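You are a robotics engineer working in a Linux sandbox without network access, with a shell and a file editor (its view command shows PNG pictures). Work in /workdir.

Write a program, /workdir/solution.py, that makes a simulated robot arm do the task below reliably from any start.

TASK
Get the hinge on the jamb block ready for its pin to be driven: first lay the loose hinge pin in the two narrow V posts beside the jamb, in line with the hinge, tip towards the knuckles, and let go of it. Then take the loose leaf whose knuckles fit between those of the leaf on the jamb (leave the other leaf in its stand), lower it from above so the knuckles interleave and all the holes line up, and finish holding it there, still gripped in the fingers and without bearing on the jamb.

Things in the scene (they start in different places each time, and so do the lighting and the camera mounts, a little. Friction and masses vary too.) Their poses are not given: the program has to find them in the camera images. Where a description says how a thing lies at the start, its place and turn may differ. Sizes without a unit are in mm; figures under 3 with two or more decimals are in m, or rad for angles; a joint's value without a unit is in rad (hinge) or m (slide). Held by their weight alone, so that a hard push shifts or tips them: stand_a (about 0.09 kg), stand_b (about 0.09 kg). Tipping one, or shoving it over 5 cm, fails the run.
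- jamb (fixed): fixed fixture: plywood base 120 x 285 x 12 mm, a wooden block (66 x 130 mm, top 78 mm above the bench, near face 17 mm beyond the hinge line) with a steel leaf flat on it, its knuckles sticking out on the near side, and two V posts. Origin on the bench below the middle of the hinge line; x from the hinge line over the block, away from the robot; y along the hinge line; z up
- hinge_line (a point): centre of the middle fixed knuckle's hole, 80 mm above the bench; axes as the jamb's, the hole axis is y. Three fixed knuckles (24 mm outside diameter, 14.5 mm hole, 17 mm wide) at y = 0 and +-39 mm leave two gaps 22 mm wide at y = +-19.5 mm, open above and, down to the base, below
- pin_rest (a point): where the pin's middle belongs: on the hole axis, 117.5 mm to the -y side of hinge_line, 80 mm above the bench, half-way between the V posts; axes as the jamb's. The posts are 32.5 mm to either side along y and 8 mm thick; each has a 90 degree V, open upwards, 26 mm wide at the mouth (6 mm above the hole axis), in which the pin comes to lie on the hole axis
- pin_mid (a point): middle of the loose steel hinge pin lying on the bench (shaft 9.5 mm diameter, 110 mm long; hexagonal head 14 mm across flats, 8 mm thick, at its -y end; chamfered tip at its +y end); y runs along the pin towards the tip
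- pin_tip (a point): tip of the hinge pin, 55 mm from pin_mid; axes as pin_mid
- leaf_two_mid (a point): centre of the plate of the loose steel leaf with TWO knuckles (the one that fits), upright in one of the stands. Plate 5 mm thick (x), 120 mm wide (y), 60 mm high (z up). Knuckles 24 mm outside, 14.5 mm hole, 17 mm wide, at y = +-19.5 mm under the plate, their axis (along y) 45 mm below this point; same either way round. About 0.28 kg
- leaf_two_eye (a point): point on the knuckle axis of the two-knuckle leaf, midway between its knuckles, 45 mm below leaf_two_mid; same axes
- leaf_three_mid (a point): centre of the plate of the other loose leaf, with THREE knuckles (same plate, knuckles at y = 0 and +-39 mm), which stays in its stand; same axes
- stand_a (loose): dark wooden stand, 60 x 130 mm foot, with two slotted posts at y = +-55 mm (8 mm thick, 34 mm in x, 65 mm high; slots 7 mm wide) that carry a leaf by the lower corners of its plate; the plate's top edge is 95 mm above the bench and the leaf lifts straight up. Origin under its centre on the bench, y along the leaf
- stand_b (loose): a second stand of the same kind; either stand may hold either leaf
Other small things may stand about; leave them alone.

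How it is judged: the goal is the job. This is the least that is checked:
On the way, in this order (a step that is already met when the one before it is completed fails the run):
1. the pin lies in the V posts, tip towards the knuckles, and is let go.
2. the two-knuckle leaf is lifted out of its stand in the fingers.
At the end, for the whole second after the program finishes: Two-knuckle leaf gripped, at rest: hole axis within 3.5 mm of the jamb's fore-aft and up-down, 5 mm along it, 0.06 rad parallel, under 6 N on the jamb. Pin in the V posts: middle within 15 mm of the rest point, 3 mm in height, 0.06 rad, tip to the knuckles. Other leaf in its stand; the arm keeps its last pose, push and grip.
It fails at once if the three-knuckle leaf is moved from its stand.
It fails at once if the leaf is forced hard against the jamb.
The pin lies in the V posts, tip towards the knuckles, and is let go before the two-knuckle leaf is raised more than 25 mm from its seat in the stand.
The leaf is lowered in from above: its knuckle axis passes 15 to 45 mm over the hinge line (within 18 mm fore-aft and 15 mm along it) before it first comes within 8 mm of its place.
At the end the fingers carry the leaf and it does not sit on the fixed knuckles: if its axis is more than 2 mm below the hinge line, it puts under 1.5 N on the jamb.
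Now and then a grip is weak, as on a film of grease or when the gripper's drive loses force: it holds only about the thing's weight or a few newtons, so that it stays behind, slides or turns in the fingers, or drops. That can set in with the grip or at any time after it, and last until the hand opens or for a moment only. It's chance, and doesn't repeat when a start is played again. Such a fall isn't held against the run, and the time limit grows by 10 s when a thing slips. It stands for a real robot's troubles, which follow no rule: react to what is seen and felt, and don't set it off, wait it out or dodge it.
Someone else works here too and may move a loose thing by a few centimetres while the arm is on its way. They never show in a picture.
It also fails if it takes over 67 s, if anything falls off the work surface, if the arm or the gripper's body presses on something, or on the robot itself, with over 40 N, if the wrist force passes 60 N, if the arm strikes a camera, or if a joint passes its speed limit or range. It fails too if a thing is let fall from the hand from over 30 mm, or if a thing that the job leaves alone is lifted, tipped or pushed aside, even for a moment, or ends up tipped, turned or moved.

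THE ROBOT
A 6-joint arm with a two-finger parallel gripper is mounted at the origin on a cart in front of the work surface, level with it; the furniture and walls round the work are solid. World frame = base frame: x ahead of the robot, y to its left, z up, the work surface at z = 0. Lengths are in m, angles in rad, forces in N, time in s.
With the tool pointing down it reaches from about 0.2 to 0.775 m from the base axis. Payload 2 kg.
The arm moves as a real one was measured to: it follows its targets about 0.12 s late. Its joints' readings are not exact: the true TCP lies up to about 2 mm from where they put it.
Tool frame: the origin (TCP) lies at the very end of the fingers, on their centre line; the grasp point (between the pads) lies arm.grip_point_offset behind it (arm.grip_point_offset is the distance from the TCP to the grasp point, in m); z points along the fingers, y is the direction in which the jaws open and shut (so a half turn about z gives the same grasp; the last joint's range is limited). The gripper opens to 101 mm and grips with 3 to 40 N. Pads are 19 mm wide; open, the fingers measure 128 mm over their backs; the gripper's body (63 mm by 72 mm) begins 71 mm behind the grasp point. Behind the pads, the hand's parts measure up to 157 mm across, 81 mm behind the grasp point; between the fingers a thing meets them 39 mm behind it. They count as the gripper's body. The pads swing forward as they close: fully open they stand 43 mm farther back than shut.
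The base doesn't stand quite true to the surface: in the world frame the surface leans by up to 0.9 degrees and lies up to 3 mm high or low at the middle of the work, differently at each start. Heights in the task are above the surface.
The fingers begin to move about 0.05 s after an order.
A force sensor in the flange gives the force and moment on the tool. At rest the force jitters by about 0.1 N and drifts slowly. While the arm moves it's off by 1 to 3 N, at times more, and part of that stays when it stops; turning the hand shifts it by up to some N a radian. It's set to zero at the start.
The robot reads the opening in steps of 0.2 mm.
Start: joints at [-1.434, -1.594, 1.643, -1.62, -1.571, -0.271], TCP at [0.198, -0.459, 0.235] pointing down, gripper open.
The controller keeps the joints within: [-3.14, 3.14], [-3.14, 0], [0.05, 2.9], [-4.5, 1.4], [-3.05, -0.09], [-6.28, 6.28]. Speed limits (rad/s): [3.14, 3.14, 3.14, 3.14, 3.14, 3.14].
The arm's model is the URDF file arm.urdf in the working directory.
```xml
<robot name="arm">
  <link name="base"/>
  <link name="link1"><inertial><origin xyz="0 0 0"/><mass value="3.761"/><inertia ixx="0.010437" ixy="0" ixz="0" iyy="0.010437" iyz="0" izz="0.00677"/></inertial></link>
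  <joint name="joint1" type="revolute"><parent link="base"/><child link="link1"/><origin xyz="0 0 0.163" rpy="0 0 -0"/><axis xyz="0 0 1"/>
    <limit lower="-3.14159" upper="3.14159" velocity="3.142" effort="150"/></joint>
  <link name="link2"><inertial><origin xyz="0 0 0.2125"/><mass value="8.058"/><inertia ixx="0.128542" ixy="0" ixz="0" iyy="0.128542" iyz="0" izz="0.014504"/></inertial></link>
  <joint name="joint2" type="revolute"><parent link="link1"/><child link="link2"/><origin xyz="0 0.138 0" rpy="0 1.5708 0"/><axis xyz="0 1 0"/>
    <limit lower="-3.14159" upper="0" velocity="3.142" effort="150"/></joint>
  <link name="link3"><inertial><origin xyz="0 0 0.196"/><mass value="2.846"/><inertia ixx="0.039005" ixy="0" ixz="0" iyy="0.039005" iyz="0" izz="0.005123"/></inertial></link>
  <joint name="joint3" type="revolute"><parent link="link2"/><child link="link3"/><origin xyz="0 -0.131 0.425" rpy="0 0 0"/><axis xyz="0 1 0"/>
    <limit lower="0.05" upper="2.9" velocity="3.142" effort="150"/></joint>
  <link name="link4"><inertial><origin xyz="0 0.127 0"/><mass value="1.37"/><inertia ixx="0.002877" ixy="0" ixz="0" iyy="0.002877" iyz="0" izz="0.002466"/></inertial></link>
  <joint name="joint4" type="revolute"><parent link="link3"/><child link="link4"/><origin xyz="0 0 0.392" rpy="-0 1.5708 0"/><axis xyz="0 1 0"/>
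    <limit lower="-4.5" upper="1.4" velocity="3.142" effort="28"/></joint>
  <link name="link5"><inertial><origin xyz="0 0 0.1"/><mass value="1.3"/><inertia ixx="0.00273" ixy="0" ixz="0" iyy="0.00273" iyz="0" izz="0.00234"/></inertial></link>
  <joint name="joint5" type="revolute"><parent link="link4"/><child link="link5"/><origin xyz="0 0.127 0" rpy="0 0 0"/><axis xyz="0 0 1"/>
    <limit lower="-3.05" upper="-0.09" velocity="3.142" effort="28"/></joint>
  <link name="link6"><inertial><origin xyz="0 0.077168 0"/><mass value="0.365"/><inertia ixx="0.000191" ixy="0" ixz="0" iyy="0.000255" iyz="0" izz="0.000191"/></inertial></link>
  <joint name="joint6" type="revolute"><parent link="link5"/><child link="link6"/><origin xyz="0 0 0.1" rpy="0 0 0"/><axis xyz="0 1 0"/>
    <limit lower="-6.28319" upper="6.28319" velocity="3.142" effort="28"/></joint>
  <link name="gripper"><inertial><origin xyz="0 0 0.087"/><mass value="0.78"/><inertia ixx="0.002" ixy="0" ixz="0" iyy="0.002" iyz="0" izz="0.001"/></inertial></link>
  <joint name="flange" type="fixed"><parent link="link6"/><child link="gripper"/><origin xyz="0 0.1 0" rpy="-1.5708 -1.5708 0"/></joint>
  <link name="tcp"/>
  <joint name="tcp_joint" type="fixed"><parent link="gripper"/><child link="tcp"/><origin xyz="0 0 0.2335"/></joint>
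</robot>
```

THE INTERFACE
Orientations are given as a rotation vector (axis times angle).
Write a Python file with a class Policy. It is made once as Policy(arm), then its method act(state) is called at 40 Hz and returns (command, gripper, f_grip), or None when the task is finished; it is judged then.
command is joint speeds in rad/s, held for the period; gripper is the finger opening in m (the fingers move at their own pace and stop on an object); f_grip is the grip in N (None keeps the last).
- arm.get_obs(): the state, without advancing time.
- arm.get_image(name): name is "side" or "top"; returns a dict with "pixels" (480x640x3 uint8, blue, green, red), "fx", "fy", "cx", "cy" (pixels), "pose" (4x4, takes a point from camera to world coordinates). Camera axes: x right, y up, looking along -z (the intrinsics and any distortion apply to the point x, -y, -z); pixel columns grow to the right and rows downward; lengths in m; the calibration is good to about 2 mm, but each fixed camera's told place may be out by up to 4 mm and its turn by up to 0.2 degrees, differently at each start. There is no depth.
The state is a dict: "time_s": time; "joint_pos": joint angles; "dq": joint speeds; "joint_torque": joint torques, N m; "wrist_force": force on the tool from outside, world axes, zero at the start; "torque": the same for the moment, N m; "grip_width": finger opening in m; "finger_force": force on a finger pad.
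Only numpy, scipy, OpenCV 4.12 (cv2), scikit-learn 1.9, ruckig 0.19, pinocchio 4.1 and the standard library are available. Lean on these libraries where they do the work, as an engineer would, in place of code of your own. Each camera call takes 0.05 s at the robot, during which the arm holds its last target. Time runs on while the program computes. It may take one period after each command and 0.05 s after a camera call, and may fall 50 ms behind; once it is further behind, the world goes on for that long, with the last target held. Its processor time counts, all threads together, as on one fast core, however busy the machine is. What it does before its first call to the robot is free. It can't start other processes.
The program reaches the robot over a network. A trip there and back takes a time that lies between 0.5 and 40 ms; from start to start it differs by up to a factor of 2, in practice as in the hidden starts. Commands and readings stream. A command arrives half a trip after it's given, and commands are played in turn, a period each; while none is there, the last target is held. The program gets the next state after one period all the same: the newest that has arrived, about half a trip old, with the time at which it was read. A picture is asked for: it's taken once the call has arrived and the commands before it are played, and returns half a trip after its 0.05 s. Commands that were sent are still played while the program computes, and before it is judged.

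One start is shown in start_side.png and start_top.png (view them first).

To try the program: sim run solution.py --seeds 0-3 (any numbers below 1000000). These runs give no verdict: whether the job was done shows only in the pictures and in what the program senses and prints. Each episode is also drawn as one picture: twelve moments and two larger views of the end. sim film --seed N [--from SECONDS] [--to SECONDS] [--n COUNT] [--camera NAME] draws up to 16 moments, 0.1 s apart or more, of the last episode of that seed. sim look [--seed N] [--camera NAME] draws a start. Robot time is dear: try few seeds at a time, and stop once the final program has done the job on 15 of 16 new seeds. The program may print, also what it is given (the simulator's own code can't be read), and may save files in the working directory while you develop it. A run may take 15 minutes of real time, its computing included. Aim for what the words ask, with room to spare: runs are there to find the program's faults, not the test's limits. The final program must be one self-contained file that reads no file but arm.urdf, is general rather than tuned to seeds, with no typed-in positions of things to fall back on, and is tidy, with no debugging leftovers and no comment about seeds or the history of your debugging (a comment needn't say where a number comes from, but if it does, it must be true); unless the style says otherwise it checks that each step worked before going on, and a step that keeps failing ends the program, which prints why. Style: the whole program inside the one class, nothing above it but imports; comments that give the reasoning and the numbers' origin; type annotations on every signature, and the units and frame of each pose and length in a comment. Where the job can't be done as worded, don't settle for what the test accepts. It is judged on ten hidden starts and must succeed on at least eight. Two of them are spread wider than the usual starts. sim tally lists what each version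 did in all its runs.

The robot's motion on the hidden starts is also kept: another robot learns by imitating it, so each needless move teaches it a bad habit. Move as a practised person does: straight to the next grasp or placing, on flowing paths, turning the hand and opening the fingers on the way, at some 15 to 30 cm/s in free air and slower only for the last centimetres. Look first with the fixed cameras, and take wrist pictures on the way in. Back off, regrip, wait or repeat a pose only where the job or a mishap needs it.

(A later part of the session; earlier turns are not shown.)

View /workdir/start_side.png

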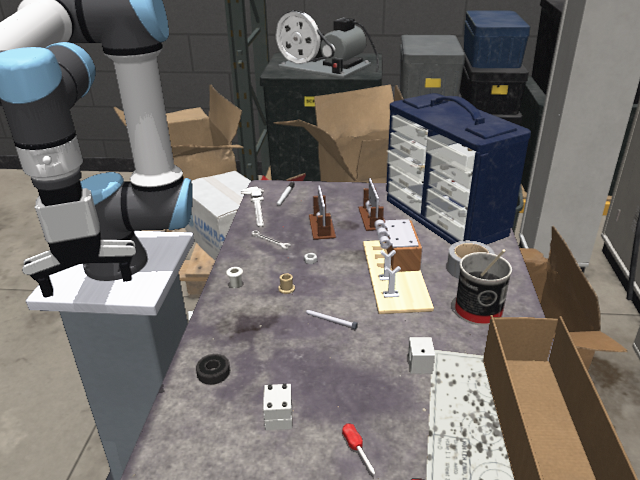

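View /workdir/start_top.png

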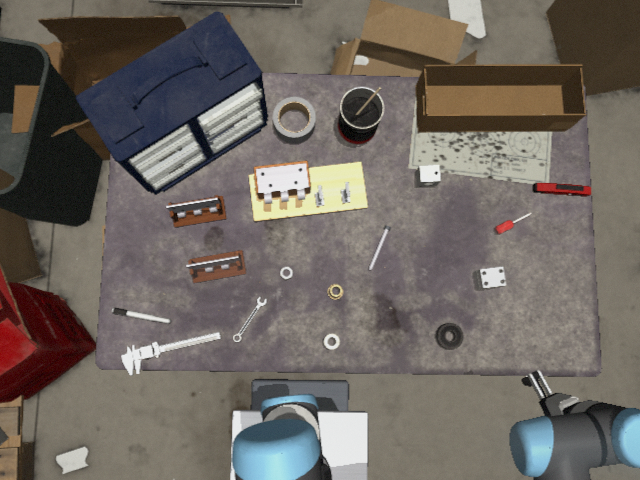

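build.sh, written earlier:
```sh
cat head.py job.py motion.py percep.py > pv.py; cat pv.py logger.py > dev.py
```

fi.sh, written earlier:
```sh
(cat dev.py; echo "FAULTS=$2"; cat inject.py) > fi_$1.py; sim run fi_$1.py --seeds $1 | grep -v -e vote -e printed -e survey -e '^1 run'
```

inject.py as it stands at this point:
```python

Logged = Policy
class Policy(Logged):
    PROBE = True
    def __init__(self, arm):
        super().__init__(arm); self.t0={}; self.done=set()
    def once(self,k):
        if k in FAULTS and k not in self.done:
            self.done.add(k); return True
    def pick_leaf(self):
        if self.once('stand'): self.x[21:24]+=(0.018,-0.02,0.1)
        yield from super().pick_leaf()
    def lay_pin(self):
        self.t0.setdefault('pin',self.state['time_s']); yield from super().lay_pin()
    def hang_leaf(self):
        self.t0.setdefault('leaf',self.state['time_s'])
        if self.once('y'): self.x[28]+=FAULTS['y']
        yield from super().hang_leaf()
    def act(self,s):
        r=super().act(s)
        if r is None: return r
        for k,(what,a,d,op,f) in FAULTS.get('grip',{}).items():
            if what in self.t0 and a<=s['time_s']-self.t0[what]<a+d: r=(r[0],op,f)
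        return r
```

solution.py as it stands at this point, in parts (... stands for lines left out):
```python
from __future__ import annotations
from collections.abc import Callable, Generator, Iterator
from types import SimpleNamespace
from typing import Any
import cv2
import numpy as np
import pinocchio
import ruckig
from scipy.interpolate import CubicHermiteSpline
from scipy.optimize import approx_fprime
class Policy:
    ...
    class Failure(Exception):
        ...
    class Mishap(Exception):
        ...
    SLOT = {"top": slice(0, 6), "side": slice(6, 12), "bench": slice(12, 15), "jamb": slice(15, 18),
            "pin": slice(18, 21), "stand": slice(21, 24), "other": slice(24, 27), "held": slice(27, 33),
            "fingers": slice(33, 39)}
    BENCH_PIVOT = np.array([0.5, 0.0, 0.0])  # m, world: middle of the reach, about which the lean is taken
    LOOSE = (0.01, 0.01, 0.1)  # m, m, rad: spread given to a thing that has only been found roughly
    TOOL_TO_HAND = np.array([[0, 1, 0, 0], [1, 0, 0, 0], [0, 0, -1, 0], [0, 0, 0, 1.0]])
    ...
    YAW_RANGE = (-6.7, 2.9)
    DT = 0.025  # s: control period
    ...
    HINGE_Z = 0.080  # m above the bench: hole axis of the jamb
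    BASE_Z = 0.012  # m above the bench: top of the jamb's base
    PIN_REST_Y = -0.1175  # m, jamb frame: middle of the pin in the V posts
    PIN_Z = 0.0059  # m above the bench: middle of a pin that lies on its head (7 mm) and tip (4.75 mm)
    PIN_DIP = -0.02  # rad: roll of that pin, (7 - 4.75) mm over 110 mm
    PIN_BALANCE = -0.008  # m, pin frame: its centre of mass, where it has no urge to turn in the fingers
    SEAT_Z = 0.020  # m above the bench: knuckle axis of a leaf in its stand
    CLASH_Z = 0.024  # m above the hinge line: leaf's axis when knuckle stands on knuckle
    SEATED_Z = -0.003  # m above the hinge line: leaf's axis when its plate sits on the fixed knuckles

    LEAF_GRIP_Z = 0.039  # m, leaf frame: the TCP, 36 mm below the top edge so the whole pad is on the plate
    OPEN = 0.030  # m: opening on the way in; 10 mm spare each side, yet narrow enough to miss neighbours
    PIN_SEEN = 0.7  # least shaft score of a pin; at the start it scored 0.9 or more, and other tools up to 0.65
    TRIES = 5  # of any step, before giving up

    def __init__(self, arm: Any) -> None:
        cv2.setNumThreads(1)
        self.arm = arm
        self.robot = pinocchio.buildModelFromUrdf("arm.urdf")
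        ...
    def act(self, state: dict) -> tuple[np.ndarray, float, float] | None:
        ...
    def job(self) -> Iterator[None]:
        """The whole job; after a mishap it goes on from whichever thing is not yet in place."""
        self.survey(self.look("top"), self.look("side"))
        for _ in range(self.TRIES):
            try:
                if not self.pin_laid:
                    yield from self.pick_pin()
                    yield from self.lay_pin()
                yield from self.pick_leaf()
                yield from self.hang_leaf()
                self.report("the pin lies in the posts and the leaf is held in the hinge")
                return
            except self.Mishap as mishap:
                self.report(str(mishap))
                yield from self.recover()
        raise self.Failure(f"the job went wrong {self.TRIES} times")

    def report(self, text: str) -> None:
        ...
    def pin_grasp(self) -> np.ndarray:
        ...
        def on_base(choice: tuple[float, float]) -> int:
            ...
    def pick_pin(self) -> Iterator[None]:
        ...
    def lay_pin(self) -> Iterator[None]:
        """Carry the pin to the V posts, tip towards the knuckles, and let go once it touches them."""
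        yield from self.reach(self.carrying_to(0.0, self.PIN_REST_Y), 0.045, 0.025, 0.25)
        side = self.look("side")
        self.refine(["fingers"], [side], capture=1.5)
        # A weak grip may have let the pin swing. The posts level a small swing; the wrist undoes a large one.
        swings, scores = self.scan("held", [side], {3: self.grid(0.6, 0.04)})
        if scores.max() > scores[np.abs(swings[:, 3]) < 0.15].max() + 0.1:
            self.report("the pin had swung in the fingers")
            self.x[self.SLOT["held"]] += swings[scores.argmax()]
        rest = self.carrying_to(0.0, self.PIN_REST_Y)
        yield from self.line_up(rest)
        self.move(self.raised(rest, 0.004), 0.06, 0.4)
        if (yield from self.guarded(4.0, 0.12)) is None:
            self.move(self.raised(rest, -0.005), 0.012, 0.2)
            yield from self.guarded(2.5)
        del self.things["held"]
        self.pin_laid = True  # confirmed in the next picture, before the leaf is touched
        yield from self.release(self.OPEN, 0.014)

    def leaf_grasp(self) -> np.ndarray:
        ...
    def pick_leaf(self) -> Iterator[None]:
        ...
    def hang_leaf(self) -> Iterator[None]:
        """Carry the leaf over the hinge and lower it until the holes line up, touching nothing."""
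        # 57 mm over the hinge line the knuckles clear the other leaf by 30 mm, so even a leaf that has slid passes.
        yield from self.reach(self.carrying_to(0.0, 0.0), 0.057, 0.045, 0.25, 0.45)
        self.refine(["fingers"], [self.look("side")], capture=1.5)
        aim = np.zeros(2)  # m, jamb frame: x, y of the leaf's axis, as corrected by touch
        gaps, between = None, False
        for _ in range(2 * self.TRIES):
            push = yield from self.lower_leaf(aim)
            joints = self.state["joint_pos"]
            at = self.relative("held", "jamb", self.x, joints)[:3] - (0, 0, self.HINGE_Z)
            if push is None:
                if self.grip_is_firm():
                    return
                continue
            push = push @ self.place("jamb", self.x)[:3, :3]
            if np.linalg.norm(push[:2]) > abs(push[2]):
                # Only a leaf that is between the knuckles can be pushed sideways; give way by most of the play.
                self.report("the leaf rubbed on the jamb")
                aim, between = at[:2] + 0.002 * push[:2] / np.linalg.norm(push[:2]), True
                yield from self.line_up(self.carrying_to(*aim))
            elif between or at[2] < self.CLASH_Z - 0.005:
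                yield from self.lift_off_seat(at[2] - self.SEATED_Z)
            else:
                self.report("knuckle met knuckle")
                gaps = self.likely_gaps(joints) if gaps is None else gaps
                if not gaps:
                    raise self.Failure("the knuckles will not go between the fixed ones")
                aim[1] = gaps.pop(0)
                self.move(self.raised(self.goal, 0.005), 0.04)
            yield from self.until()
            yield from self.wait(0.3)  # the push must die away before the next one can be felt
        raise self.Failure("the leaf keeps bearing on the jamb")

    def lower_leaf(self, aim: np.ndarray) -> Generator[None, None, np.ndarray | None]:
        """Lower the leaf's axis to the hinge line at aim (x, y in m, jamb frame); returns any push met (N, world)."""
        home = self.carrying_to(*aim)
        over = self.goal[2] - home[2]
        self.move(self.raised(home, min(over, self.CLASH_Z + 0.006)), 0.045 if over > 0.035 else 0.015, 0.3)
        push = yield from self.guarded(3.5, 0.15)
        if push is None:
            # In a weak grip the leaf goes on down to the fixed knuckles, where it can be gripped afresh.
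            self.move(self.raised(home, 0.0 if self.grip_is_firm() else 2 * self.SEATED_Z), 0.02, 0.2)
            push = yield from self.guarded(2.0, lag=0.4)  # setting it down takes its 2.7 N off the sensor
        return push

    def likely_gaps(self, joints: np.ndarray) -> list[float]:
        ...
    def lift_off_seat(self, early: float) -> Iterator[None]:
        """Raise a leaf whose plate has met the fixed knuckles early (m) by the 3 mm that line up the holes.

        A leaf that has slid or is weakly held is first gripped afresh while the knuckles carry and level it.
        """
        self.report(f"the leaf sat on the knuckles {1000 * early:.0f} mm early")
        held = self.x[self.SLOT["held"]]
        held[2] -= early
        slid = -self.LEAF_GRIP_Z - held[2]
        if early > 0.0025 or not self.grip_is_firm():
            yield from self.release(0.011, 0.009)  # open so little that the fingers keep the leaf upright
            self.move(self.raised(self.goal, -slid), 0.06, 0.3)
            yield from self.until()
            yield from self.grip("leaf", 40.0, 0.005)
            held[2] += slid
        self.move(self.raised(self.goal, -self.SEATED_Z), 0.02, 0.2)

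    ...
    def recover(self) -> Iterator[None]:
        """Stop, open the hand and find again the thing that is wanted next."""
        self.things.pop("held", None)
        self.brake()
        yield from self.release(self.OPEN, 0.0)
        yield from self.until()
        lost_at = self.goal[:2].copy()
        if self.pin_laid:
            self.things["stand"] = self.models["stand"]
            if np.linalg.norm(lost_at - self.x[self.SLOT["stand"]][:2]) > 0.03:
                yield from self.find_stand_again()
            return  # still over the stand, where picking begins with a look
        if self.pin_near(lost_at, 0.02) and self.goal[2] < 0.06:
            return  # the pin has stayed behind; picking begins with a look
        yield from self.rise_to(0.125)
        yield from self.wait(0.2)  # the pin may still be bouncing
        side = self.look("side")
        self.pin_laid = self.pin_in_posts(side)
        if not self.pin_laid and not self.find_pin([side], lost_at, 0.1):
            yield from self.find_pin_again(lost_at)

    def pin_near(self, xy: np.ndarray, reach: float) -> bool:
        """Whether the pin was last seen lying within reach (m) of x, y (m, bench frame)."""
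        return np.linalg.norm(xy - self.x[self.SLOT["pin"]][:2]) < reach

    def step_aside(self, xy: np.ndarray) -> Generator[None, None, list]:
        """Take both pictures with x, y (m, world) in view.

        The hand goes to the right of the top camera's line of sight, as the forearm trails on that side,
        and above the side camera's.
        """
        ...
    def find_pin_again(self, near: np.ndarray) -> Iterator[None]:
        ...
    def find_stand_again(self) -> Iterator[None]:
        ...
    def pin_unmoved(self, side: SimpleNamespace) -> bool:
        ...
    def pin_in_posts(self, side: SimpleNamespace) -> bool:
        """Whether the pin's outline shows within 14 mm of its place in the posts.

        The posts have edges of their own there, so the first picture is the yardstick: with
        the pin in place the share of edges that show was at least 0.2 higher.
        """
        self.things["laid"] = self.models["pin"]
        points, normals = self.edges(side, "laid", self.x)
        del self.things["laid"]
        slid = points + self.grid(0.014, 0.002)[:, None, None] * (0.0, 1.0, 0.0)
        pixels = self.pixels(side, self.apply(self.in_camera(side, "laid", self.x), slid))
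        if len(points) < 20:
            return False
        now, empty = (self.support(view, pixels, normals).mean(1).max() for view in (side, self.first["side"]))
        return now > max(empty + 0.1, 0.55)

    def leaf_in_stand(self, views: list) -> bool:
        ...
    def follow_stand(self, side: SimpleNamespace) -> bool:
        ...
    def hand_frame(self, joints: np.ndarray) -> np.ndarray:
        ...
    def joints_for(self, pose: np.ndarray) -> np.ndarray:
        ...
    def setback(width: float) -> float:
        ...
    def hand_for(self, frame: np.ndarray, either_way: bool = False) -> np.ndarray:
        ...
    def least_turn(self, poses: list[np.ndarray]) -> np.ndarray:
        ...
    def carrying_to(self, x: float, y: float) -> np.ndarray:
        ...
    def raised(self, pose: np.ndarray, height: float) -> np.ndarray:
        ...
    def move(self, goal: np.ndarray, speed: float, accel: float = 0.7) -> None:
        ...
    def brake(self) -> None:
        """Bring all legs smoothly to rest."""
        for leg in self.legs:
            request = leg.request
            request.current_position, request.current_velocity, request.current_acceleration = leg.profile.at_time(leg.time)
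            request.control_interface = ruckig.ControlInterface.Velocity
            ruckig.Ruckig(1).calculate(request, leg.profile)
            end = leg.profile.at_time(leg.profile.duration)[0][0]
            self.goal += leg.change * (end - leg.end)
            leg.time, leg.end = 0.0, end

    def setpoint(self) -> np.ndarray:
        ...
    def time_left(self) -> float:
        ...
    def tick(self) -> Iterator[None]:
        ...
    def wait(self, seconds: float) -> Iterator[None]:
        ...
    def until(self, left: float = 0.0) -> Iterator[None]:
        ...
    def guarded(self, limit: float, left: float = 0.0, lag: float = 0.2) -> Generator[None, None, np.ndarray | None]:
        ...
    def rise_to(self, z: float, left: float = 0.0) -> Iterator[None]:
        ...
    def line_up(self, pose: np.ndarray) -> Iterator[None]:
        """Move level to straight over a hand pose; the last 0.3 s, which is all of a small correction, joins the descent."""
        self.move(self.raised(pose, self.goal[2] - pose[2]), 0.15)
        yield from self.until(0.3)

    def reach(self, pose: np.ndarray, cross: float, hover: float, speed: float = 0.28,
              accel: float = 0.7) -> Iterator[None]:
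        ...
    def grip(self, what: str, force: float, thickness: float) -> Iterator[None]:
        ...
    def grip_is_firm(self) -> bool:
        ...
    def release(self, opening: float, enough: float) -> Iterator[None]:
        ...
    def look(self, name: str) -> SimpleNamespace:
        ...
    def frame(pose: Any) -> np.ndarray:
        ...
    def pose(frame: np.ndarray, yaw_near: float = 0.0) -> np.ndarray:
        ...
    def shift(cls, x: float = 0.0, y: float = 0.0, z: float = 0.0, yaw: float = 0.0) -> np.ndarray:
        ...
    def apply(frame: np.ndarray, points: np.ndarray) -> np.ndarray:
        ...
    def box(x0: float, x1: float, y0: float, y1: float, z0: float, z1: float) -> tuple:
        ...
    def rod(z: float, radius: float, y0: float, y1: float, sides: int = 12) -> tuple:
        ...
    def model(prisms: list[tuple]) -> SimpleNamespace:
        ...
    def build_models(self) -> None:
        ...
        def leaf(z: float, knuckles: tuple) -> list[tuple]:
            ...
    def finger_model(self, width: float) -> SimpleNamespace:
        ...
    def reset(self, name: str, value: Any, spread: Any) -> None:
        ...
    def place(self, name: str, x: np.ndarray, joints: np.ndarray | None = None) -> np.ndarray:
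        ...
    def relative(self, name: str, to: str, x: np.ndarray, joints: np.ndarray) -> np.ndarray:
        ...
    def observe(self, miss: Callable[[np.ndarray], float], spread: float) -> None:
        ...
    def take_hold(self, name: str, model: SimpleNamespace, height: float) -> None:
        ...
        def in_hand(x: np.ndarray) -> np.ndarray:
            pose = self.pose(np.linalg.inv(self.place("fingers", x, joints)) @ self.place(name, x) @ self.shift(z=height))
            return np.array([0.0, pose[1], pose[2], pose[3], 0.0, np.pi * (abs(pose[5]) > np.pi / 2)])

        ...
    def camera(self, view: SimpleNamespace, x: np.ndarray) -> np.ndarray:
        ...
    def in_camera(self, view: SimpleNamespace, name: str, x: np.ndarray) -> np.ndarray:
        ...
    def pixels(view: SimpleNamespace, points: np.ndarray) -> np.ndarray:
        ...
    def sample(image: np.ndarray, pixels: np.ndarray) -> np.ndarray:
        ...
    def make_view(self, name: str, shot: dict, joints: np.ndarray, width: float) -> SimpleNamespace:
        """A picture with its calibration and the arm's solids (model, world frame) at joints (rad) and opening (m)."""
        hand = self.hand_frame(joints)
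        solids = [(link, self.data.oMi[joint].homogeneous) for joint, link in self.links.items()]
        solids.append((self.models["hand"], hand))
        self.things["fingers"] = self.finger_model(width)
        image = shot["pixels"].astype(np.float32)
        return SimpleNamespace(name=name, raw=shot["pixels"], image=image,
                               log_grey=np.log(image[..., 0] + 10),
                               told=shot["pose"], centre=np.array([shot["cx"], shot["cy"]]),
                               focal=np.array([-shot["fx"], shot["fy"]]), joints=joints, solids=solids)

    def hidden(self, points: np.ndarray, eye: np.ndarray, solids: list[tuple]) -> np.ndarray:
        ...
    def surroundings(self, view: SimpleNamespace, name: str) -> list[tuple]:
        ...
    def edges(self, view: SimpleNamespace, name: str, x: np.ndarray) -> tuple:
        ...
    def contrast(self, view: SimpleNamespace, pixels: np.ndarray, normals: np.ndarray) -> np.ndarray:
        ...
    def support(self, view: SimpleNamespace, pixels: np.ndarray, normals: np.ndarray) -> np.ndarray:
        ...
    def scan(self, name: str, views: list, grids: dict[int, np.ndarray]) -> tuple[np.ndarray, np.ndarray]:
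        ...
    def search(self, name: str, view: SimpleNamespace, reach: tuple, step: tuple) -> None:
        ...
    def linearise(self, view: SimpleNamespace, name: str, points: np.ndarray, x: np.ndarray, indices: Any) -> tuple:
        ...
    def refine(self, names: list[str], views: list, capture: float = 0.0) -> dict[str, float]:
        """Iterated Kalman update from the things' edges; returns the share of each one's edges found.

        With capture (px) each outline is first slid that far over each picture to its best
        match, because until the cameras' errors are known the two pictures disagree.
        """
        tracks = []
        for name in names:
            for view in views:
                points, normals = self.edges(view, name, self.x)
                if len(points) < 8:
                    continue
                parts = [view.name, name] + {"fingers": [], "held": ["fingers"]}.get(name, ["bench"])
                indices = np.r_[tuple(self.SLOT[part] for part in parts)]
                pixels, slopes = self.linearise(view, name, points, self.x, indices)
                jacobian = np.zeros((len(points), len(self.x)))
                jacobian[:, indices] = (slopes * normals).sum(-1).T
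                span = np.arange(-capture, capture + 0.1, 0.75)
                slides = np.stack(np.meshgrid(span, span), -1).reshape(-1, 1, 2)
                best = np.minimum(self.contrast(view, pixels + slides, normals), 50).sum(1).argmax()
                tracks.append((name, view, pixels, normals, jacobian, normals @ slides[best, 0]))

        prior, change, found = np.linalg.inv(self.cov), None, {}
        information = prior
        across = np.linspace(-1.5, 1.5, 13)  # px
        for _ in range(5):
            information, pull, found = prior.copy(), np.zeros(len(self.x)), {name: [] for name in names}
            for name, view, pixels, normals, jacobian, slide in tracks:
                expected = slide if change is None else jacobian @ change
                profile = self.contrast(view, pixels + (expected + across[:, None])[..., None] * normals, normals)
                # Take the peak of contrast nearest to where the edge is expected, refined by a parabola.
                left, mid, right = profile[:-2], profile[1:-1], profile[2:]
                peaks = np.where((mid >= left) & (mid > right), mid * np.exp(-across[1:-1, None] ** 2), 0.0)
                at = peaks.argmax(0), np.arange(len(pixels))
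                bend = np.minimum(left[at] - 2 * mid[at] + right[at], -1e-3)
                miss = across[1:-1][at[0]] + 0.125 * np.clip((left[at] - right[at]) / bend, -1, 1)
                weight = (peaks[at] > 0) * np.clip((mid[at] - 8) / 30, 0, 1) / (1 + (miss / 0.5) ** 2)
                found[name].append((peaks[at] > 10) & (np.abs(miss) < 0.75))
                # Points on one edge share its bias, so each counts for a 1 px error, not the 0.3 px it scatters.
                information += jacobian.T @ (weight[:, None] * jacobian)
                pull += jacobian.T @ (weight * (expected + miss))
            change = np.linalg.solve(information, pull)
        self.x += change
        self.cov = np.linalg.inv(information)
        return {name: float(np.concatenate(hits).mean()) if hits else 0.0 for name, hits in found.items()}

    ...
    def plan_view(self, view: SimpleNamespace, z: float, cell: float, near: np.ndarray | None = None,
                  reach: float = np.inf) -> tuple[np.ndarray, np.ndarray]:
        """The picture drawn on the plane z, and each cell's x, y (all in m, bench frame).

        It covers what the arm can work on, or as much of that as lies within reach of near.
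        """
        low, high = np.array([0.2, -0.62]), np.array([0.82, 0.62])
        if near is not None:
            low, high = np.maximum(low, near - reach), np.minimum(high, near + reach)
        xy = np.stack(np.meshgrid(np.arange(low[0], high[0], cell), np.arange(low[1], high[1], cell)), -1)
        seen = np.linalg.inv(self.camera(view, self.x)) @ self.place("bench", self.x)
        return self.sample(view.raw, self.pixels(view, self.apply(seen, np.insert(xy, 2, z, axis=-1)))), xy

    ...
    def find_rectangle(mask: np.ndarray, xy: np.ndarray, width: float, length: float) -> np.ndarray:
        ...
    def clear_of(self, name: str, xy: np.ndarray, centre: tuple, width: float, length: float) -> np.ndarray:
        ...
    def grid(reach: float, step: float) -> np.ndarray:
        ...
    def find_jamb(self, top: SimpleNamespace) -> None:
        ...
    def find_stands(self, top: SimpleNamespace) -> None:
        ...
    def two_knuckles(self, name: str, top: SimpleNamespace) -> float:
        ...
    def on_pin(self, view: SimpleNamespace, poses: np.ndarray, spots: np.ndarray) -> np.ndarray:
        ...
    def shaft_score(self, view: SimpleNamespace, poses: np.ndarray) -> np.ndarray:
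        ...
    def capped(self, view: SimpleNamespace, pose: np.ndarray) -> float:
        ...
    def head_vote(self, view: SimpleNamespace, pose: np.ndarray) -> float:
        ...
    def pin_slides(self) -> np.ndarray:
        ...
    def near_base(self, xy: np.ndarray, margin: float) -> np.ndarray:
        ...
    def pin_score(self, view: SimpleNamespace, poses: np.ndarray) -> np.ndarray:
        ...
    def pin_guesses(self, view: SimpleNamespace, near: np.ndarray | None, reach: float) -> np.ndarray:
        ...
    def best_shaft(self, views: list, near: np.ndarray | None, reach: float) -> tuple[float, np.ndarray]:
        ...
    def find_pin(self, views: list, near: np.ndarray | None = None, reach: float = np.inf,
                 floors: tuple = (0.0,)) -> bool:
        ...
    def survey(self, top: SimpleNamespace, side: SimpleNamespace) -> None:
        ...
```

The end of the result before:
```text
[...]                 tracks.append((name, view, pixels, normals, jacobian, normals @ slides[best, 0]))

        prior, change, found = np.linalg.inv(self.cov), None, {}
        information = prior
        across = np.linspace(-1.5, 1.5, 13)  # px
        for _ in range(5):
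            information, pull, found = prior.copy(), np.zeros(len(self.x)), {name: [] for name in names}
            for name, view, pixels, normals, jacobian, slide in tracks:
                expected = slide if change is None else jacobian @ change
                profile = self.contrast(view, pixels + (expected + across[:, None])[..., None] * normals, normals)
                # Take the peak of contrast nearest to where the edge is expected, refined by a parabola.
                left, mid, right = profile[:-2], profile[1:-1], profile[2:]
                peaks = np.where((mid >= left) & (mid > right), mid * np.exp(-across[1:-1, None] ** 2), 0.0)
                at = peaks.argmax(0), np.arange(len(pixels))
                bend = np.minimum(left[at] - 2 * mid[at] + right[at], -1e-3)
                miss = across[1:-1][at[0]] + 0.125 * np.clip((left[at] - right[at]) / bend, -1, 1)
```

```bash
cd /workdir; python - <<'E'
def rep(f,*pairs):
    s=open(f).read()
    for a,b in pairs:
        assert a in s,a
        s=s.replace(a,b)
    open(f,'w').write(s)
rep('job.py',
('''            if push is None:
                if self.grip_is_firm():
                    return
                continue
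            push = push @ self.place("jamb", self.x)[:3, :3]
            if np.linalg.norm(push[:2]) > abs(push[2]):
''','''            if push is None and self.grip_is_firm() and at[2] > self.SEATED_Z:
                return
            if push is None:
                # The grip has weakened. Past the seat's height the leaf sits there, even if no push was felt.
                if at[2] < self.SEATED_Z:
                    yield from self.lift_off_seat(at[2] - self.SEATED_Z)
            elif np.linalg.norm(push[:2]) > abs(push[2]):
'''),
('''                aim, between = at[:2] + 0.002 * push[:2] / np.linalg.norm(push[:2]), True
''','''                away = (push @ self.place("jamb", self.x)[:3, :3])[:2]
                aim, between = at[:2] + 0.002 * away / np.linalg.norm(away), True
'''),
('''        if early > 0.0025 or not self.grip_is_firm():''','''        if abs(early) > 0.0025 or not self.grip_is_firm():'''),
('''        self.report(f"the leaf sat on the knuckles {1000 * early:.0f} mm early")''','''        self.report(f"the leaf sat on the knuckles, {1000 * early:+.0f} mm from the expected height")'''),
('''        del self.things["held"]
        self.pin_laid = True''','''        del self.things["held"]
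        self.x[self.SLOT["pin"]][:2] = self.goal[:2]  # where to start looking, should it fall out
        self.pin_laid = True'''),
('''        self.things.pop("held", None)
        self.brake()''','''        was_holding = self.things.pop("held", None) is not None
        self.brake()'''),
('''        lost_at = self.goal[:2].copy()
        if self.pin_laid:''','''        if self.pin_laid:'''),
('''np.linalg.norm(lost_at - self.x[self.SLOT["stand"]][:2]) > 0.03''','''np.linalg.norm(self.goal[:2] - self.x[self.SLOT["stand"]][:2]) > 0.03'''),
('''            return  # still over the stand, where picking begins with a look
        if self.pin_near(lost_at, 0.02) and self.goal[2] < 0.06:
            return  # the pin has stayed behind; picking begins with a look
''','''            return  # over the stand, picking begins with a look anyway
        last_seen = self.x[self.SLOT["pin"]][:2].copy()
        if np.linalg.norm(self.goal[:2] - last_seen) < 0.02 and self.goal[2] < 0.075:
            return  # the pin has stayed behind, and picking begins with a look anyway
        lost_at = self.goal[:2].copy() if was_holding else last_seen
'''),
('''    def pin_near(self, xy: np.ndarray, reach: float) -> bool:
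        """Whether the pin was last seen lying within reach (m) of x, y (m, bench frame)."""
        return np.linalg.norm(xy - self.x[self.SLOT["pin"]][:2]) < reach

''',''),
('''        slid = points + self.grid(0.014, 0.002)[:, None, None] * (0.0, 1.0, 0.0)
        pixels = self.pixels(side, self.apply(self.in_camera(side, "laid", self.x), slid))
        if len(points) < 20:
            return False
''','''        if len(points) < 20:
            return False
        slid = points + self.grid(0.014, 0.002)[:, None, None] * (0.0, 1.0, 0.0)
        pixels = self.pixels(side, self.apply(self.in_camera(side, "laid", self.x), slid))
'''),
('''        self.report("the pin lies in''' .replace('        self','                self'),'''                self.report("the pin lies in'''),
)
rep('motion.py',
('''            request.current_position, request.current_velocity, request.current_acceleration = leg.profile.at_time(leg.time)
''','''            now = leg.profile.at_time(leg.time)
            request.current_position, request.current_velocity, request.current_acceleration = now
'''),
('"""Move level to straight over a hand pose; the last 0.3 s, which is all of a small correction, joins the descent."""','"""Move level to straight over a hand pose; the last 0.3 s, all of a small correction, joins the descent."""'))
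rep('percep.py',
('''            pose = self.pose(np.linalg.inv(self.place("fingers", x, joints)) @ self.place(name, x) @ self.shift(z=height))
''','''            thing = self.place(name, x) @ self.shift(z=height)
            pose = self.pose(np.linalg.inv(self.place("fingers", x, joints)) @ thing)
'''),
('''[view.name, name] + {"fingers": [], "held": ["fingers"]}.get(name, ["bench"])''','''[view.name, name] + ([] if name == "fingers" else ["bench"])'''),
('''        image = shot["pixels"].astype(np.float32)
        return SimpleNamespace(name=name, raw=shot["pixels"], image=image,
                               log_grey=np.log(image[..., 0] + 10),
''','''        image = shot["pixels"].astype(np.float32)
        # Steel stands out from both bench and plywood in blue, and the logarithm keeps contrasts the same in shadow.
        return SimpleNamespace(name=name, raw=shot["pixels"], image=image, log_grey=np.log(image[..., 0] + 10),
'''))
s=open('percep.py').read().replace('log_grey','log_blue'); open('percep.py','w').write(s)
rep('inject.py',('''    def lay_pin(self):''','''    def follow_stand(self,side):
        return False if self.once('nofollow') else super().follow_stand(side)
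    def find_pin(self,views,near=None,*a,**k):
        if near is not None and self.once('nolocal'): return False
        return super().find_pin(views,near,*a,**k)
    def lay_pin(self):'''),("        if self.once('y')","        if self.once('x'): self.x[15]+=FAULTS['x']\n        if self.once('y')"))
E
sh build.sh; awk 'length>120{print FILENAME": "FNR": "$0}' solution.py
sh fi.sh 15 "{'stand':1,'nofollow':1,'nolocal':1,'x':0.005,'grip':{0:('pin',1.3,0.08,0.02,25)}}"; sh fi.sh 16 "{'grip':{0:('pin',1.75,0.08,0.02,25),1:('leaf',2.0,0.05,0.006,40),2:('leaf',2.3,0.03,0.0057,40)}}"
```

```text
solution.py: 1013:         return self.pixels(view, self.apply(np.linalg.inv(self.camera(view, self.x)) @ self.place("bench", self.x), points))
seed 15: ran (41.93 s, 1.68 s of it while the program computed)
  peaks (forces smoothed over 0.04 s; joint_speed as a share of its limit): {'wrist_N': 12.32, 'joint_speed': 0.45}
    0.0 find pin 0.9802 [0.4583, -0.3058, 2.5344] 0.0
    2.48 pin unmoved 0.9175 0.9175
    4.25 observe 0.001 0.0015
    At 6.2 s the pin slipped out of the fingers.
    7.33 in posts 0.5194 0.5566
    8.74 find pin 0.6487 [0.5583, -0.1718, 2.8163] 0.006
    8.74 find pin 0.706 [0.56, -0.1731, 2.8103] 0.0
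    11.08 pin unmoved 0.5945 0.7115
    At 11.1 s the pin was not where it had been.
    11.08 find pin 0.7419 [0.5541, -0.1778, 2.8413] 0.0
    16.88 swing 0.7893 0.7954 -0.28
    18.19 V [-0.0001, -0.1175, 0.0777, -0.0001, 0.0003, -0.0]
    20.04 in posts 0.855 0.5808
    20.04 stand 0.3019 0.5395 [-0.024, 0.02, 0.0]
    At 20.0 s the stand was not where it had been.
    21.82 stand 0.796 0.796 [0.0, 0.0, 0.0]
    At 25.9 s the leaf slipped out of the fingers.
    27.28 in posts 0.665 0.4843
    27.28 stand 0.8455 0.8455 [0.0, 0.0, 0.0]
    32.59 hinge [-3.0105, 0.6429, 4.0783] [-0.0002, -0.0, 0.0093]
    At 32.6 s the leaf sat on the knuckles, +12 mm from the expected height.
    34.44 hinge [-1.9761, 0.5111, 1.014] [-0.0012, 0.0, -0.0007]
    At 34.4 s the leaf rubbed on the jamb.
    35.67 hinge None [-0.0034, 0.0001, -0.0003]
    At 35.7 s the pin lies in the posts and the leaf is held in the hinge.
    DONE at 35.6667
    PROBE [2.73 5.68 1.49 0.48] err x 1.5 y 1.5 z -2.5
    WEAK 8 25.7333 25.9083
    runs/r1799223325906_2224.pkl
seed 15 drawn, picture: /workdir/pics/film_35_15.png
seed 16: ran (23.82 s, 0.46 s of it while the program computed)
  peaks (forces smoothed over 0.04 s; joint_speed as a share of its limit): {'wrist_N': 23.58, 'joint_speed': 0.31}; upsets: ['hinge_pin was moved 20 mm at 1.9 s']
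    0.0 find pin 0.9744 [0.5665, -0.1764, -0.3144] 0.0
    3.03 pin unmoved 0.0422 1.0
    At 3.0 s the pin was not where it had been.
    3.03 find pin 1.0 [0.5867, -0.1801, 2.8333] 0.0
    4.95 observe 0.0016 0.0013
    6.75 swing 0.771 0.8132 -0.36
    7.37 V [-0.0, -0.1175, 0.0879, 0.0001, 0.0002, -0.0]
    9.54 in posts 0.8199 0.6023
    9.54 stand 0.7505 0.7505 [0.0, 0.0, 0.0]
    15.07 hinge [-0.9487, 0.141, 11.0087] [0.0001, -0.0, 0.0111]
    At 15.1 s the leaf sat on the knuckles, +14 mm from the expected height.
    17.32 hinge None [-0.0002, 0.0, -0.0003]
    At 17.3 s the pin lies in the posts and the leaf is held in the hinge.
    DONE at 17.3167
    PROBE [3.54 2.2  3.29 2.42] err x -0.3 y -0.7 z -0.6
    WEAK 3 13.175 13.225
    runs/r1799223428205_2264.pkl
seed 16 drawn, picture: /workdir/pics/film_36_16.png
```

```bash
cd /workdir; python - <<'E'
def rep(f,*pairs):
    s=open(f).read()
    for a,b in pairs:
        assert a in s,a
        s=s.replace(a,b)
    open(f,'w').write(s)
rep('job.py',
('''        gaps, between = None, False
''','''        gaps, between, rubbed = None, False, False
'''),
('self.lower_leaf(aim)','self.lower_leaf(aim, rubbed)'),
('''                # The grip has weakened. Past the seat's height the leaf sits there, even if no push was felt.
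                if at[2] < self.SEATED_Z:
                    yield from self.lift_off_seat(at[2] - self.SEATED_Z)
            elif np.linalg.norm(push[:2]) > abs(push[2]):
''','''                # Past the seat's height the leaf sits there, even if the grip was too weak to feel it.
                if at[2] < self.SEATED_Z:
                    rubbed = False
                    yield from self.lift_off_seat(at[2] - self.SEATED_Z)
            elif np.linalg.norm(push[:2]) > max(0.6 * abs(push[2]), 1.3):
'''),
('''                aim, between = at[:2] + 0.002 * away / np.linalg.norm(away), True
''','''                aim = at[:2] + 0.002 * away / np.linalg.norm(away)
                between = rubbed = True
'''),
('''self.CLASH_Z - 0.005:
''','''self.CLASH_Z - 0.005:
                rubbed = False
'''),
('''aim: np.ndarray) -> Generator[None, None, np.ndarray | None]:
        """Lower the leaf's axis to the hinge line at aim (x, y in m, jamb frame); returns any push met (N, world)."""
''','''aim: np.ndarray, rubbed: bool) -> Generator[None, None, np.ndarray | None]:
        """Lower the leaf's axis to the hinge line at aim (x, y in m, jamb frame); returns any push met (N, world).

        A leaf that has rubbed or is weakly held may have shifted, so it goes on until it sits on the fixed knuckles.
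        """
'''),
('''            # In a weak grip the leaf goes on down to the fixed knuckles, where it can be gripped afresh.
            self.move(self.raised(home, 0.0 if self.grip_is_firm() else 2 * self.SEATED_Z), 0.02, 0.2)''','''            self.move(self.raised(home, 2 * self.SEATED_Z if rubbed or not self.grip_is_firm() else 0.0), 0.02, 0.2)'''),
('''        if scores.max() > scores[np.abs(swings[:, 3]) < 0.15].max() + 0.1:''','''        level = scores[np.abs(swings[:, 3]) < 0.15].max()  # 0.65 to 0.95 for a pin that has not swung
        if level < min(0.62, scores.max() - 0.1):'''))
rep('percep.py',('''        return self.pixels(view, self.apply(np.linalg.inv(self.camera(view, self.x)) @ self.place("bench", self.x), points))''','''        return self.pixels(view, self.apply(self.in_camera(view, "bench", self.x), points))'''),
('''        seen = np.linalg.inv(self.camera(view, self.x)) @ self.place("bench", self.x)
''','''        seen = self.in_camera(view, "bench", self.x)
'''))
rep('head.py',("at the start it scored 0.9 or more, and other tools up to 0.65","clear on the bench it scores 0.9 or more"))
E
sh build.sh; sed -n '/def refine/,$p' solution.py | sed -n '42,$p'; sim run solution.py --seeds 100-107
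```

```text
            change = np.linalg.solve(information, pull)
        self.x += change
        self.cov = np.linalg.inv(information)
        return {name: float(np.concatenate(hits).mean()) if hits else 0.0 for name, hits in found.items()}

    # ------------------------------------------------------------------ finding things

    def plan_view(self, view: SimpleNamespace, z: float, cell: float, near: np.ndarray | None = None,
                  reach: float = np.inf) -> tuple[np.ndarray, np.ndarray]:
        """The picture drawn on the plane z, and each cell's x, y (all in m, bench frame).

        It covers what the arm can work on, or as much of that as lies within reach of near.
        """
        low, high = np.array([0.2, -0.62]), np.array([0.82, 0.62])
        if near is not None:
            low, high = np.maximum(low, near - reach), np.minimum(high, near + reach)
        xy = np.stack(np.meshgrid(np.arange(low[0], high[0], cell), np.arange(low[1], high[1], cell)), -1)
        seen = self.in_camera(view, "bench", self.x)
        return self.sample(view.raw, self.pixels(view, self.apply(seen, np.insert(xy, 2, z, axis=-1)))), xy

    @staticmethod
    def find_rectangle(mask: np.ndarray, xy: np.ndarray, width: float, length: float) -> np.ndarray:
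        """x, y, yaw (m, rad, bench frame) of the width x length (m) rectangle that the mask fills best."""
        cell = xy[0, 1, 0] - xy[0, 0, 0]
        half = int(np.hypot(width, length) / 2 / cell) + 5
        u, v = np.meshgrid(*2 * [cell * np.arange(-half, half + 1)])
        best, out = -np.inf, None
        for yaw in np.radians(np.arange(-90, 90, 5)):
            outside = np.maximum(np.abs(u * np.cos(yaw) + v * np.sin(yaw)) - width / 2,
                                 np.abs(v * np.cos(yaw) - u * np.sin(yaw)) - length / 2)
            kernel = np.where(outside < 0, 1.0, -1.5 * (outside < 0.016)).astype(np.float32)
            _, top, _, (column, row) = cv2.minMaxLoc(cv2.filter2D(mask, cv2.CV_32F, kernel))
            if top > best:
                best, out = top, np.r_[xy[row, column], yaw]
        return out

    def clear_of(self, name: str, xy: np.ndarray, centre: tuple, width: float, length: float) -> np.ndarray:
        """Which x, y (m, bench frame) lie outside a rectangle given in a thing's frame (m)."""
        x, y, yaw = self.x[self.SLOT[name]]
        local = (xy - (x, y)) @ self.shift(yaw=yaw)[:2, :2] - centre
        return (np.abs(local[..., 0]) > width / 2) | (np.abs(local[..., 1]) > length / 2)

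    @staticmethod
    def grid(reach: float, step: float) -> np.ndarray:
        """Values from -reach to reach, zero among them."""
        return step * np.arange(-round(reach / step), round(reach / step) + 1)

    def find_jamb(self, top: SimpleNamespace) -> None:
        """Find the jamb roughly by its plywood base (hue and saturation as seen in the pictures)."""
        plan, xy = self.plan_view(top, 0.012, 0.005)
        plywood = cv2.inRange(cv2.cvtColor(plan, cv2.COLOR_BGR2HSV), (16, 55, 165), (36, 160, 255))
        x, y, yaw = self.find_rectangle(plywood, xy, 0.120, 0.285)
        origin = self.shift(x, y, yaw=yaw) @ self.shift(-0.025, 0.060)  # from the base's centre
        self.reset("jamb", (*origin[:2, 3], yaw), self.LOOSE)
        self.things["jamb"] = self.models["jamb"]
        self.search("jamb", top, (0.016, 0.016, 0.06), (0.002, 0.002, 0.02))

    def find_stands(self, top: SimpleNamespace) -> None:
        """Find both stands roughly by their red-brown wood (hue and saturation as seen in the pictures)."""
        plan, xy = self.plan_view(top, 0.006, 0.004)
        wood = cv2.inRange(cv2.cvtColor(plan, cv2.COLOR_BGR2HSV), (4, 105, 25), (14, 225, 210))
        wood *= ~self.near_base(xy, 0.015)
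        self.things.pop("other", None)
        for name in ("stand", "other"):
            self.reset(name, self.find_rectangle(wood, xy, 0.060, 0.130), self.LOOSE)
            self.things[name] = self.models["unknown"]
            self.search(name, top, (0.012, 0.016, 0.15), (0.002, 0.002, 0.03))
            wood *= self.clear_of(name, xy, (0.0, 0.0), 0.08, 0.15)
        if self.two_knuckles("stand", top) < self.two_knuckles("other", top):
            first, second = self.x[self.SLOT["stand"]].copy(), self.x[self.SLOT["other"]].copy()
            self.reset("stand", second, self.LOOSE)
            self.reset("other", first, self.LOOSE)
        self.things.update(stand=self.models["stand"], other=self.models["other"])

    def two_knuckles(self, name: str, top: SimpleNamespace) -> float:
        """Near +1 if a stand shows steel at y = +-19.5 mm and wood at 0 and +-39 mm, near -1 for the reverse."""
        seen = self.in_camera(top, name, self.x)
        towards = np.sign(np.linalg.inv(seen)[0, 3])
        spots = np.array([[(towards * x, y + dy, self.SEAT_Z + np.sqrt(0.012 ** 2 - x ** 2))
                           for x in (0.007, 0.009) for dy in (-0.003, 0.0, 0.003)]
                          for y in (-0.0195, 0.0195, -0.039, 0.0, 0.039)])
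        colour = self.sample(top.image, self.pixels(top, self.apply(seen, spots))).mean(1)
        steel = colour[:, 0] / colour[:, 2]  # blue over red: about 1 on steel, 0.3 on the wood
        return float(steel[:2].mean() - steel[2:].mean()) / 0.7

    def on_pin(self, view: SimpleNamespace, poses: np.ndarray, spots: np.ndarray) -> np.ndarray:
        """Pixels of spots (m, pin frame) for each x, y, yaw (m, rad, bench frame) the pin might have."""
        cos, sin = np.cos(poses[:, 2:]), np.sin(poses[:, 2:])
        x, y, z = spots.reshape(-1, 3).T
        points = np.stack(np.broadcast_arrays(poses[:, :1] + x * cos - y * sin, poses[:, 1:2] + x * sin + y * cos,
                                              self.pin_floor + self.PIN_Z + z), -1)
        return self.pixels(view, self.apply(self.in_camera(view, "bench", self.x), points))

    def shaft_score(self, view: SimpleNamespace, poses: np.ndarray) -> np.ndarray:
        """How well (up to 1) each x, y, yaw (m, rad, bench frame) shows a bright bar 110 mm long."""
        slack = 0.004 if view.name == "side" else 0.0  # seen aslant, the head hides the shaft's end
        along = np.r_[np.linspace(slack - 0.051, 0.051 - slack, 12), -0.059 - slack / 2, 0.059 + slack / 2]
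        spots = np.array([[(x, y, 0.0 if x else 0.003) for y in along] for x in (0.0, -0.012, 0.012)])
        grey = self.sample(view.log_blue, self.on_pin(view, poses, spots)).reshape(len(poses), 3, -1)
        bar = np.clip((grey[:, 0, :12] - grey[:, 1:, :12].max(1)) / 0.25, 0, 1).mean(1)
        ends = np.clip((grey[:, 0, [0, 11]] - grey[:, 0, 12:14]) / 0.7, 0, 1).min(1)
        # A forged tool is mottled, while the pin is even but for a shadow's edge or two.
        rough = np.sort(np.abs(np.diff(grey[:, 0, 1:11])), axis=1)[:, :-2].mean(1)
        return bar * (0.6 + 0.4 * ends - np.clip(3 * (rough - 0.03), 0, 0.4))

    def capped(self, view: SimpleNamespace, pose: np.ndarray) -> float:
        """Towards 1 if the bar at x, y, yaw (m, rad, bench frame) goes on in a long black cap, as a pen does."""
        spots = np.array([[(x, y, 0.0) for x in (-0.018, -0.003, 0.0, 0.003, 0.018)]
                          for y in (-0.076, -0.070, 0.070, 0.076)])
        grey = self.sample(view.log_blue, self.on_pin(view, pose[None], spots)).reshape(2, 2, 5)
        darker = grey[..., [0, 4]].min(-1) - grey[..., 1:4].min(-1)
        return float(np.clip(darker.min(1).max() / 0.4 - 0.4, 0, 1))

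    def head_vote(self, view: SimpleNamespace, pose: np.ndarray) -> float:
        """Positive if a pin at x, y, yaw (m, rad, bench frame) has its head at -y, negative if at +y.

        The head is blue-grey, darker and less red than the bench just beyond it.
        The scales are the typical differences between the two ends in the pictures.
        """
        across = (-0.004, 0.0, 0.004)
        spots = np.array([[(x, y, z) for x in across for y in ys] for ys, z in (
            ((-0.058, -0.061), 0.004), ((-0.070, -0.074), -0.004))])
        poses = np.array([pose, pose + (0, 0, np.pi)])
        colour = np.log(self.sample(view.image, self.on_pin(view, poses, spots)).reshape(2, 2, -1, 3).mean(2) + 5)
        red, grey = colour[..., 2] - colour[..., :2].mean(-1), colour.mean(-1)
        cues = np.array([(red[:, 1] - red[:, 0]) / 0.07, (grey[:, 1] - grey[:, 0]) / 0.4])
        return float(np.clip(cues[:, 0] - cues[:, 1], -1.5, 1.5).sum())

    def pin_slides(self) -> np.ndarray:
        """A grid of changes in x, y, yaw (m, rad) that slide the pin up to 45 mm without turning it."""
        return np.stack(np.meshgrid(self.grid(0.045, 0.003), self.grid(0.045, 0.003), 0.0), -1).reshape(-1, 3)

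    def near_base(self, xy: np.ndarray, margin: float) -> np.ndarray:
        """Which x, y (m, bench frame) lie over the jamb's base or within margin (m) of it."""
        return ~self.clear_of("jamb", xy, (0.025, -0.060), 0.120 + 2 * margin, 0.285 + 2 * margin)

    def pin_score(self, view: SimpleNamespace, poses: np.ndarray) -> np.ndarray:
        """The shaft score of each x, y, yaw (m, rad, bench frame), less what speaks against its being the pin."""
        score = self.shaft_score(view, poses)
        if self.pin_start is not None:  # a bar that lay there from the start is some other tool
            elsewhere = np.linalg.norm(poses[:, :2] - self.pin_start, axis=1) > 0.05
            score -= elsewhere * np.maximum(self.shaft_score(self.first[view.name], poses) - 0.2, 0.0)
        return score * (self.near_base(poses[:, :2], 0.05) | (self.pin_floor == 0))

    def pin_guesses(self, view: SimpleNamespace, near: np.ndarray | None, reach: float) -> np.ndarray:
        """x, y, yaw (m, rad, bench frame) of a pin beside each straight line in the picture, and by its last place."""
        guesses = [] if self.pin_start is None else list(self.x[self.SLOT["pin"]] + self.pin_slides())
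        plan, xy = self.plan_view(view, self.pin_floor + self.PIN_Z, 0.002, near, reach + 0.07)
        lines = cv2.createLineSegmentDetector().detect(plan[..., 0].copy())[0]
        for start, end in [] if lines is None else xy[0, 0] + 0.002 * lines.reshape(-1, 2, 2):
            length = np.linalg.norm(end - start)
            if 0.03 < length < 0.135:
                dx, dy = (end - start) / length
                x, y = (start + end) / 2
                guesses += [(x + slide * dx + side * dy, y + slide * dy - side * dx, np.arctan2(-dx, dy))
                            for slide in self.grid(max(0.12 - length, 0.012) / 2, 0.004) for side in (-0.004, 0.004)]
        return np.reshape(guesses, (-1, 3))

    def best_shaft(self, views: list, near: np.ndarray | None, reach: float) -> tuple[float, np.ndarray]:
        """Score and x, y, yaw (m, rad, bench frame) of the most pin-like bar within reach (m) of near."""
        guesses = np.vstack([self.pin_guesses(view, near, reach) for view in views])
        scores = np.max([self.pin_score(view, guesses) for view in views], axis=0)
        around = np.stack(np.meshgrid(self.grid(0.008, 0.002), self.grid(0.008, 0.002), self.grid(0.03, 0.03)), -1)
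        results = []
        for _ in range(6):
            poses = guesses[scores.argmax()] + around.reshape(-1, 3)
            scores[np.linalg.norm(guesses[:, :2] - poses[:, :2].mean(0), axis=1) < 0.02] = -1.0
            each = np.mean([self.pin_score(view, poses) for view in views], axis=0)
            pose = poses[each > each.max() - 0.03].mean(0)
            middle = np.array([[*pose[:2], self.pin_floor + self.PIN_Z]])
            doubts = [0.4 * self.capped(view, pose) + self.hidden(middle, view.told[:3, 3], view.solids)[0]
                      for view in views]
            results.append((float(each.max() - np.mean(doubts)), pose))
        return max(results, key=lambda result: result[0])

    def find_pin(self, views: list, near: np.ndarray | None = None, reach: float = np.inf,
                 floors: tuple = (0.0,)) -> bool:
        """Find the pin within reach of near (m, bench frame), lying on one of the floors (m above the bench)."""
        results = []
        for floor in floors:
            self.pin_floor = floor
            results.append((*self.best_shaft(views, near, reach), floor))
        score, pose, self.pin_floor = max(results, key=lambda result: result[0])
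        if score < self.PIN_SEEN:
            return False
        if sum(self.head_vote(view, pose) for view in views) < 0:
            pose[2] += np.pi
        self.reset("pin", pose, (0.005, 0.005, 0.03))
        self.things["pin"] = self.models["pin"]
        self.refine(["pin"], views, capture=0.75)
        return True

    def survey(self, top: SimpleNamespace, side: SimpleNamespace) -> None:
        """Find everything in the first two pictures."""
        self.first = {"top": top, "side": side}
        self.find_jamb(top)
        found = self.refine(["jamb"], [top, side], capture=6.0)
        self.find_stands(top)
        found |= self.refine(["stand", "other"], [top, side], capture=2.25)
        for name in ("jamb", "stand"):
            if found[name] < 0.5:  # about 0.8 when the fit is right
                raise self.Failure(f"the {name} was not found")
        if self.two_knuckles("stand", top) - self.two_knuckles("other", top) < 0.4:
            raise self.Failure("the two leaves cannot be told apart")
        if not (self.find_pin([top, side]) or self.find_pin([top])):
            raise self.Failure("the pin was not found")
        self.pin_start = self.x[self.SLOT["pin"]][:2].copy()
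seed 100: ran (17.97 s, 0.43 s of it while the program computed)
  peaks (forces smoothed over 0.04 s; joint_speed as a share of its limit): {'wrist_N': 9.58, 'joint_speed': 0.27}
  printed:
    At 16.7 s the pin lies in the posts and the leaf is held in the hinge.
seed 101: ran (19.29 s, 0.48 s of it while the program computed)
  peaks (forces smoothed over 0.04 s; joint_speed as a share of its limit): {'wrist_N': 9.39, 'joint_speed': 0.67}
  printed:
    At 18.0 s the pin lies in the posts and the leaf is held in the hinge.
seed 102: ran (18.62 s, 0.49 s of it while the program computed)
  peaks (forces smoothed over 0.04 s; joint_speed as a share of its limit): {'wrist_N': 7.84, 'joint_speed': 0.47}; upsets: ['hinge_pin was moved 26 mm at 1.8 s']
  printed:
    At 2.8 s the pin was not where it had been.
    At 17.3 s the pin lies in the posts and the leaf is held in the hinge.
seed 103: ran (18.02 s, 0.46 s of it while the program computed)
  peaks (forces smoothed over 0.04 s; joint_speed as a share of its limit): {'wrist_N': 13.55, 'joint_speed': 0.36}; upsets: ['hinge_pin was moved 18 mm at 1.5 s']
  printed:
    At 2.5 s the pin was not where it had been.
    At 16.7 s the pin lies in the posts and the leaf is held in the hinge.
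seed 104: ran (21.97 s, 0.47 s of it while the program computed)
  peaks (forces smoothed over 0.04 s; joint_speed as a share of its limit): {'wrist_N': 10.91, 'joint_speed': 0.34}
  printed:
    At 12.2 s the leaf slipped out of the fingers.
    At 20.7 s the pin lies in the posts and the leaf is held in the hinge.
seed 105: ran (17.09 s, 0.48 s of it while the program computed)
  peaks (forces smoothed over 0.04 s; joint_speed as a share of its limit): {'wrist_N': 10.57, 'joint_speed': 0.33}; upsets: ['hinge_pin was moved 29 mm at 1.8 s']
  printed:
    At 2.6 s the pin was not where it had been.
    At 15.8 s the pin lies in the posts and the leaf is held in the hinge.
seed 106: ran (17.76 s, 0.46 s of it while the program computed)
  peaks (forces smoothed over 0.04 s; joint_speed as a share of its limit): {'wrist_N': 16.91, 'joint_speed': 0.33}
  printed:
    At 16.4 s the pin lies in the posts and the leaf is held in the hinge.
seed 107: ran (19.25 s, 0.48 s of it while the program computed)
  peaks (forces smoothed over 0.04 s; joint_speed as a share of its limit): {'wrist_N': 11.35, 'joint_speed': 0.51}
  printed:
    At 17.9 s the pin lies in the posts and the leaf is held in the hinge.
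seed 100 drawn, picture: /workdir/pics/film_44_100.png
seed 101 drawn, picture: /workdir/pics/film_44_101.png
seed 102 drawn, picture: /workdir/pics/film_44_102.png
seed 103 drawn, picture: /workdir/pics/film_44_103.png
seed 104 drawn, picture: /workdir/pics/film_44_104.png
seed 105 drawn, picture: /workdir/pics/film_44_105.png
seed 106 drawn, picture: /workdir/pics/film_44_106.png
seed 107 drawn, picture: /workdir/pics/film_44_107.png
8 run
```

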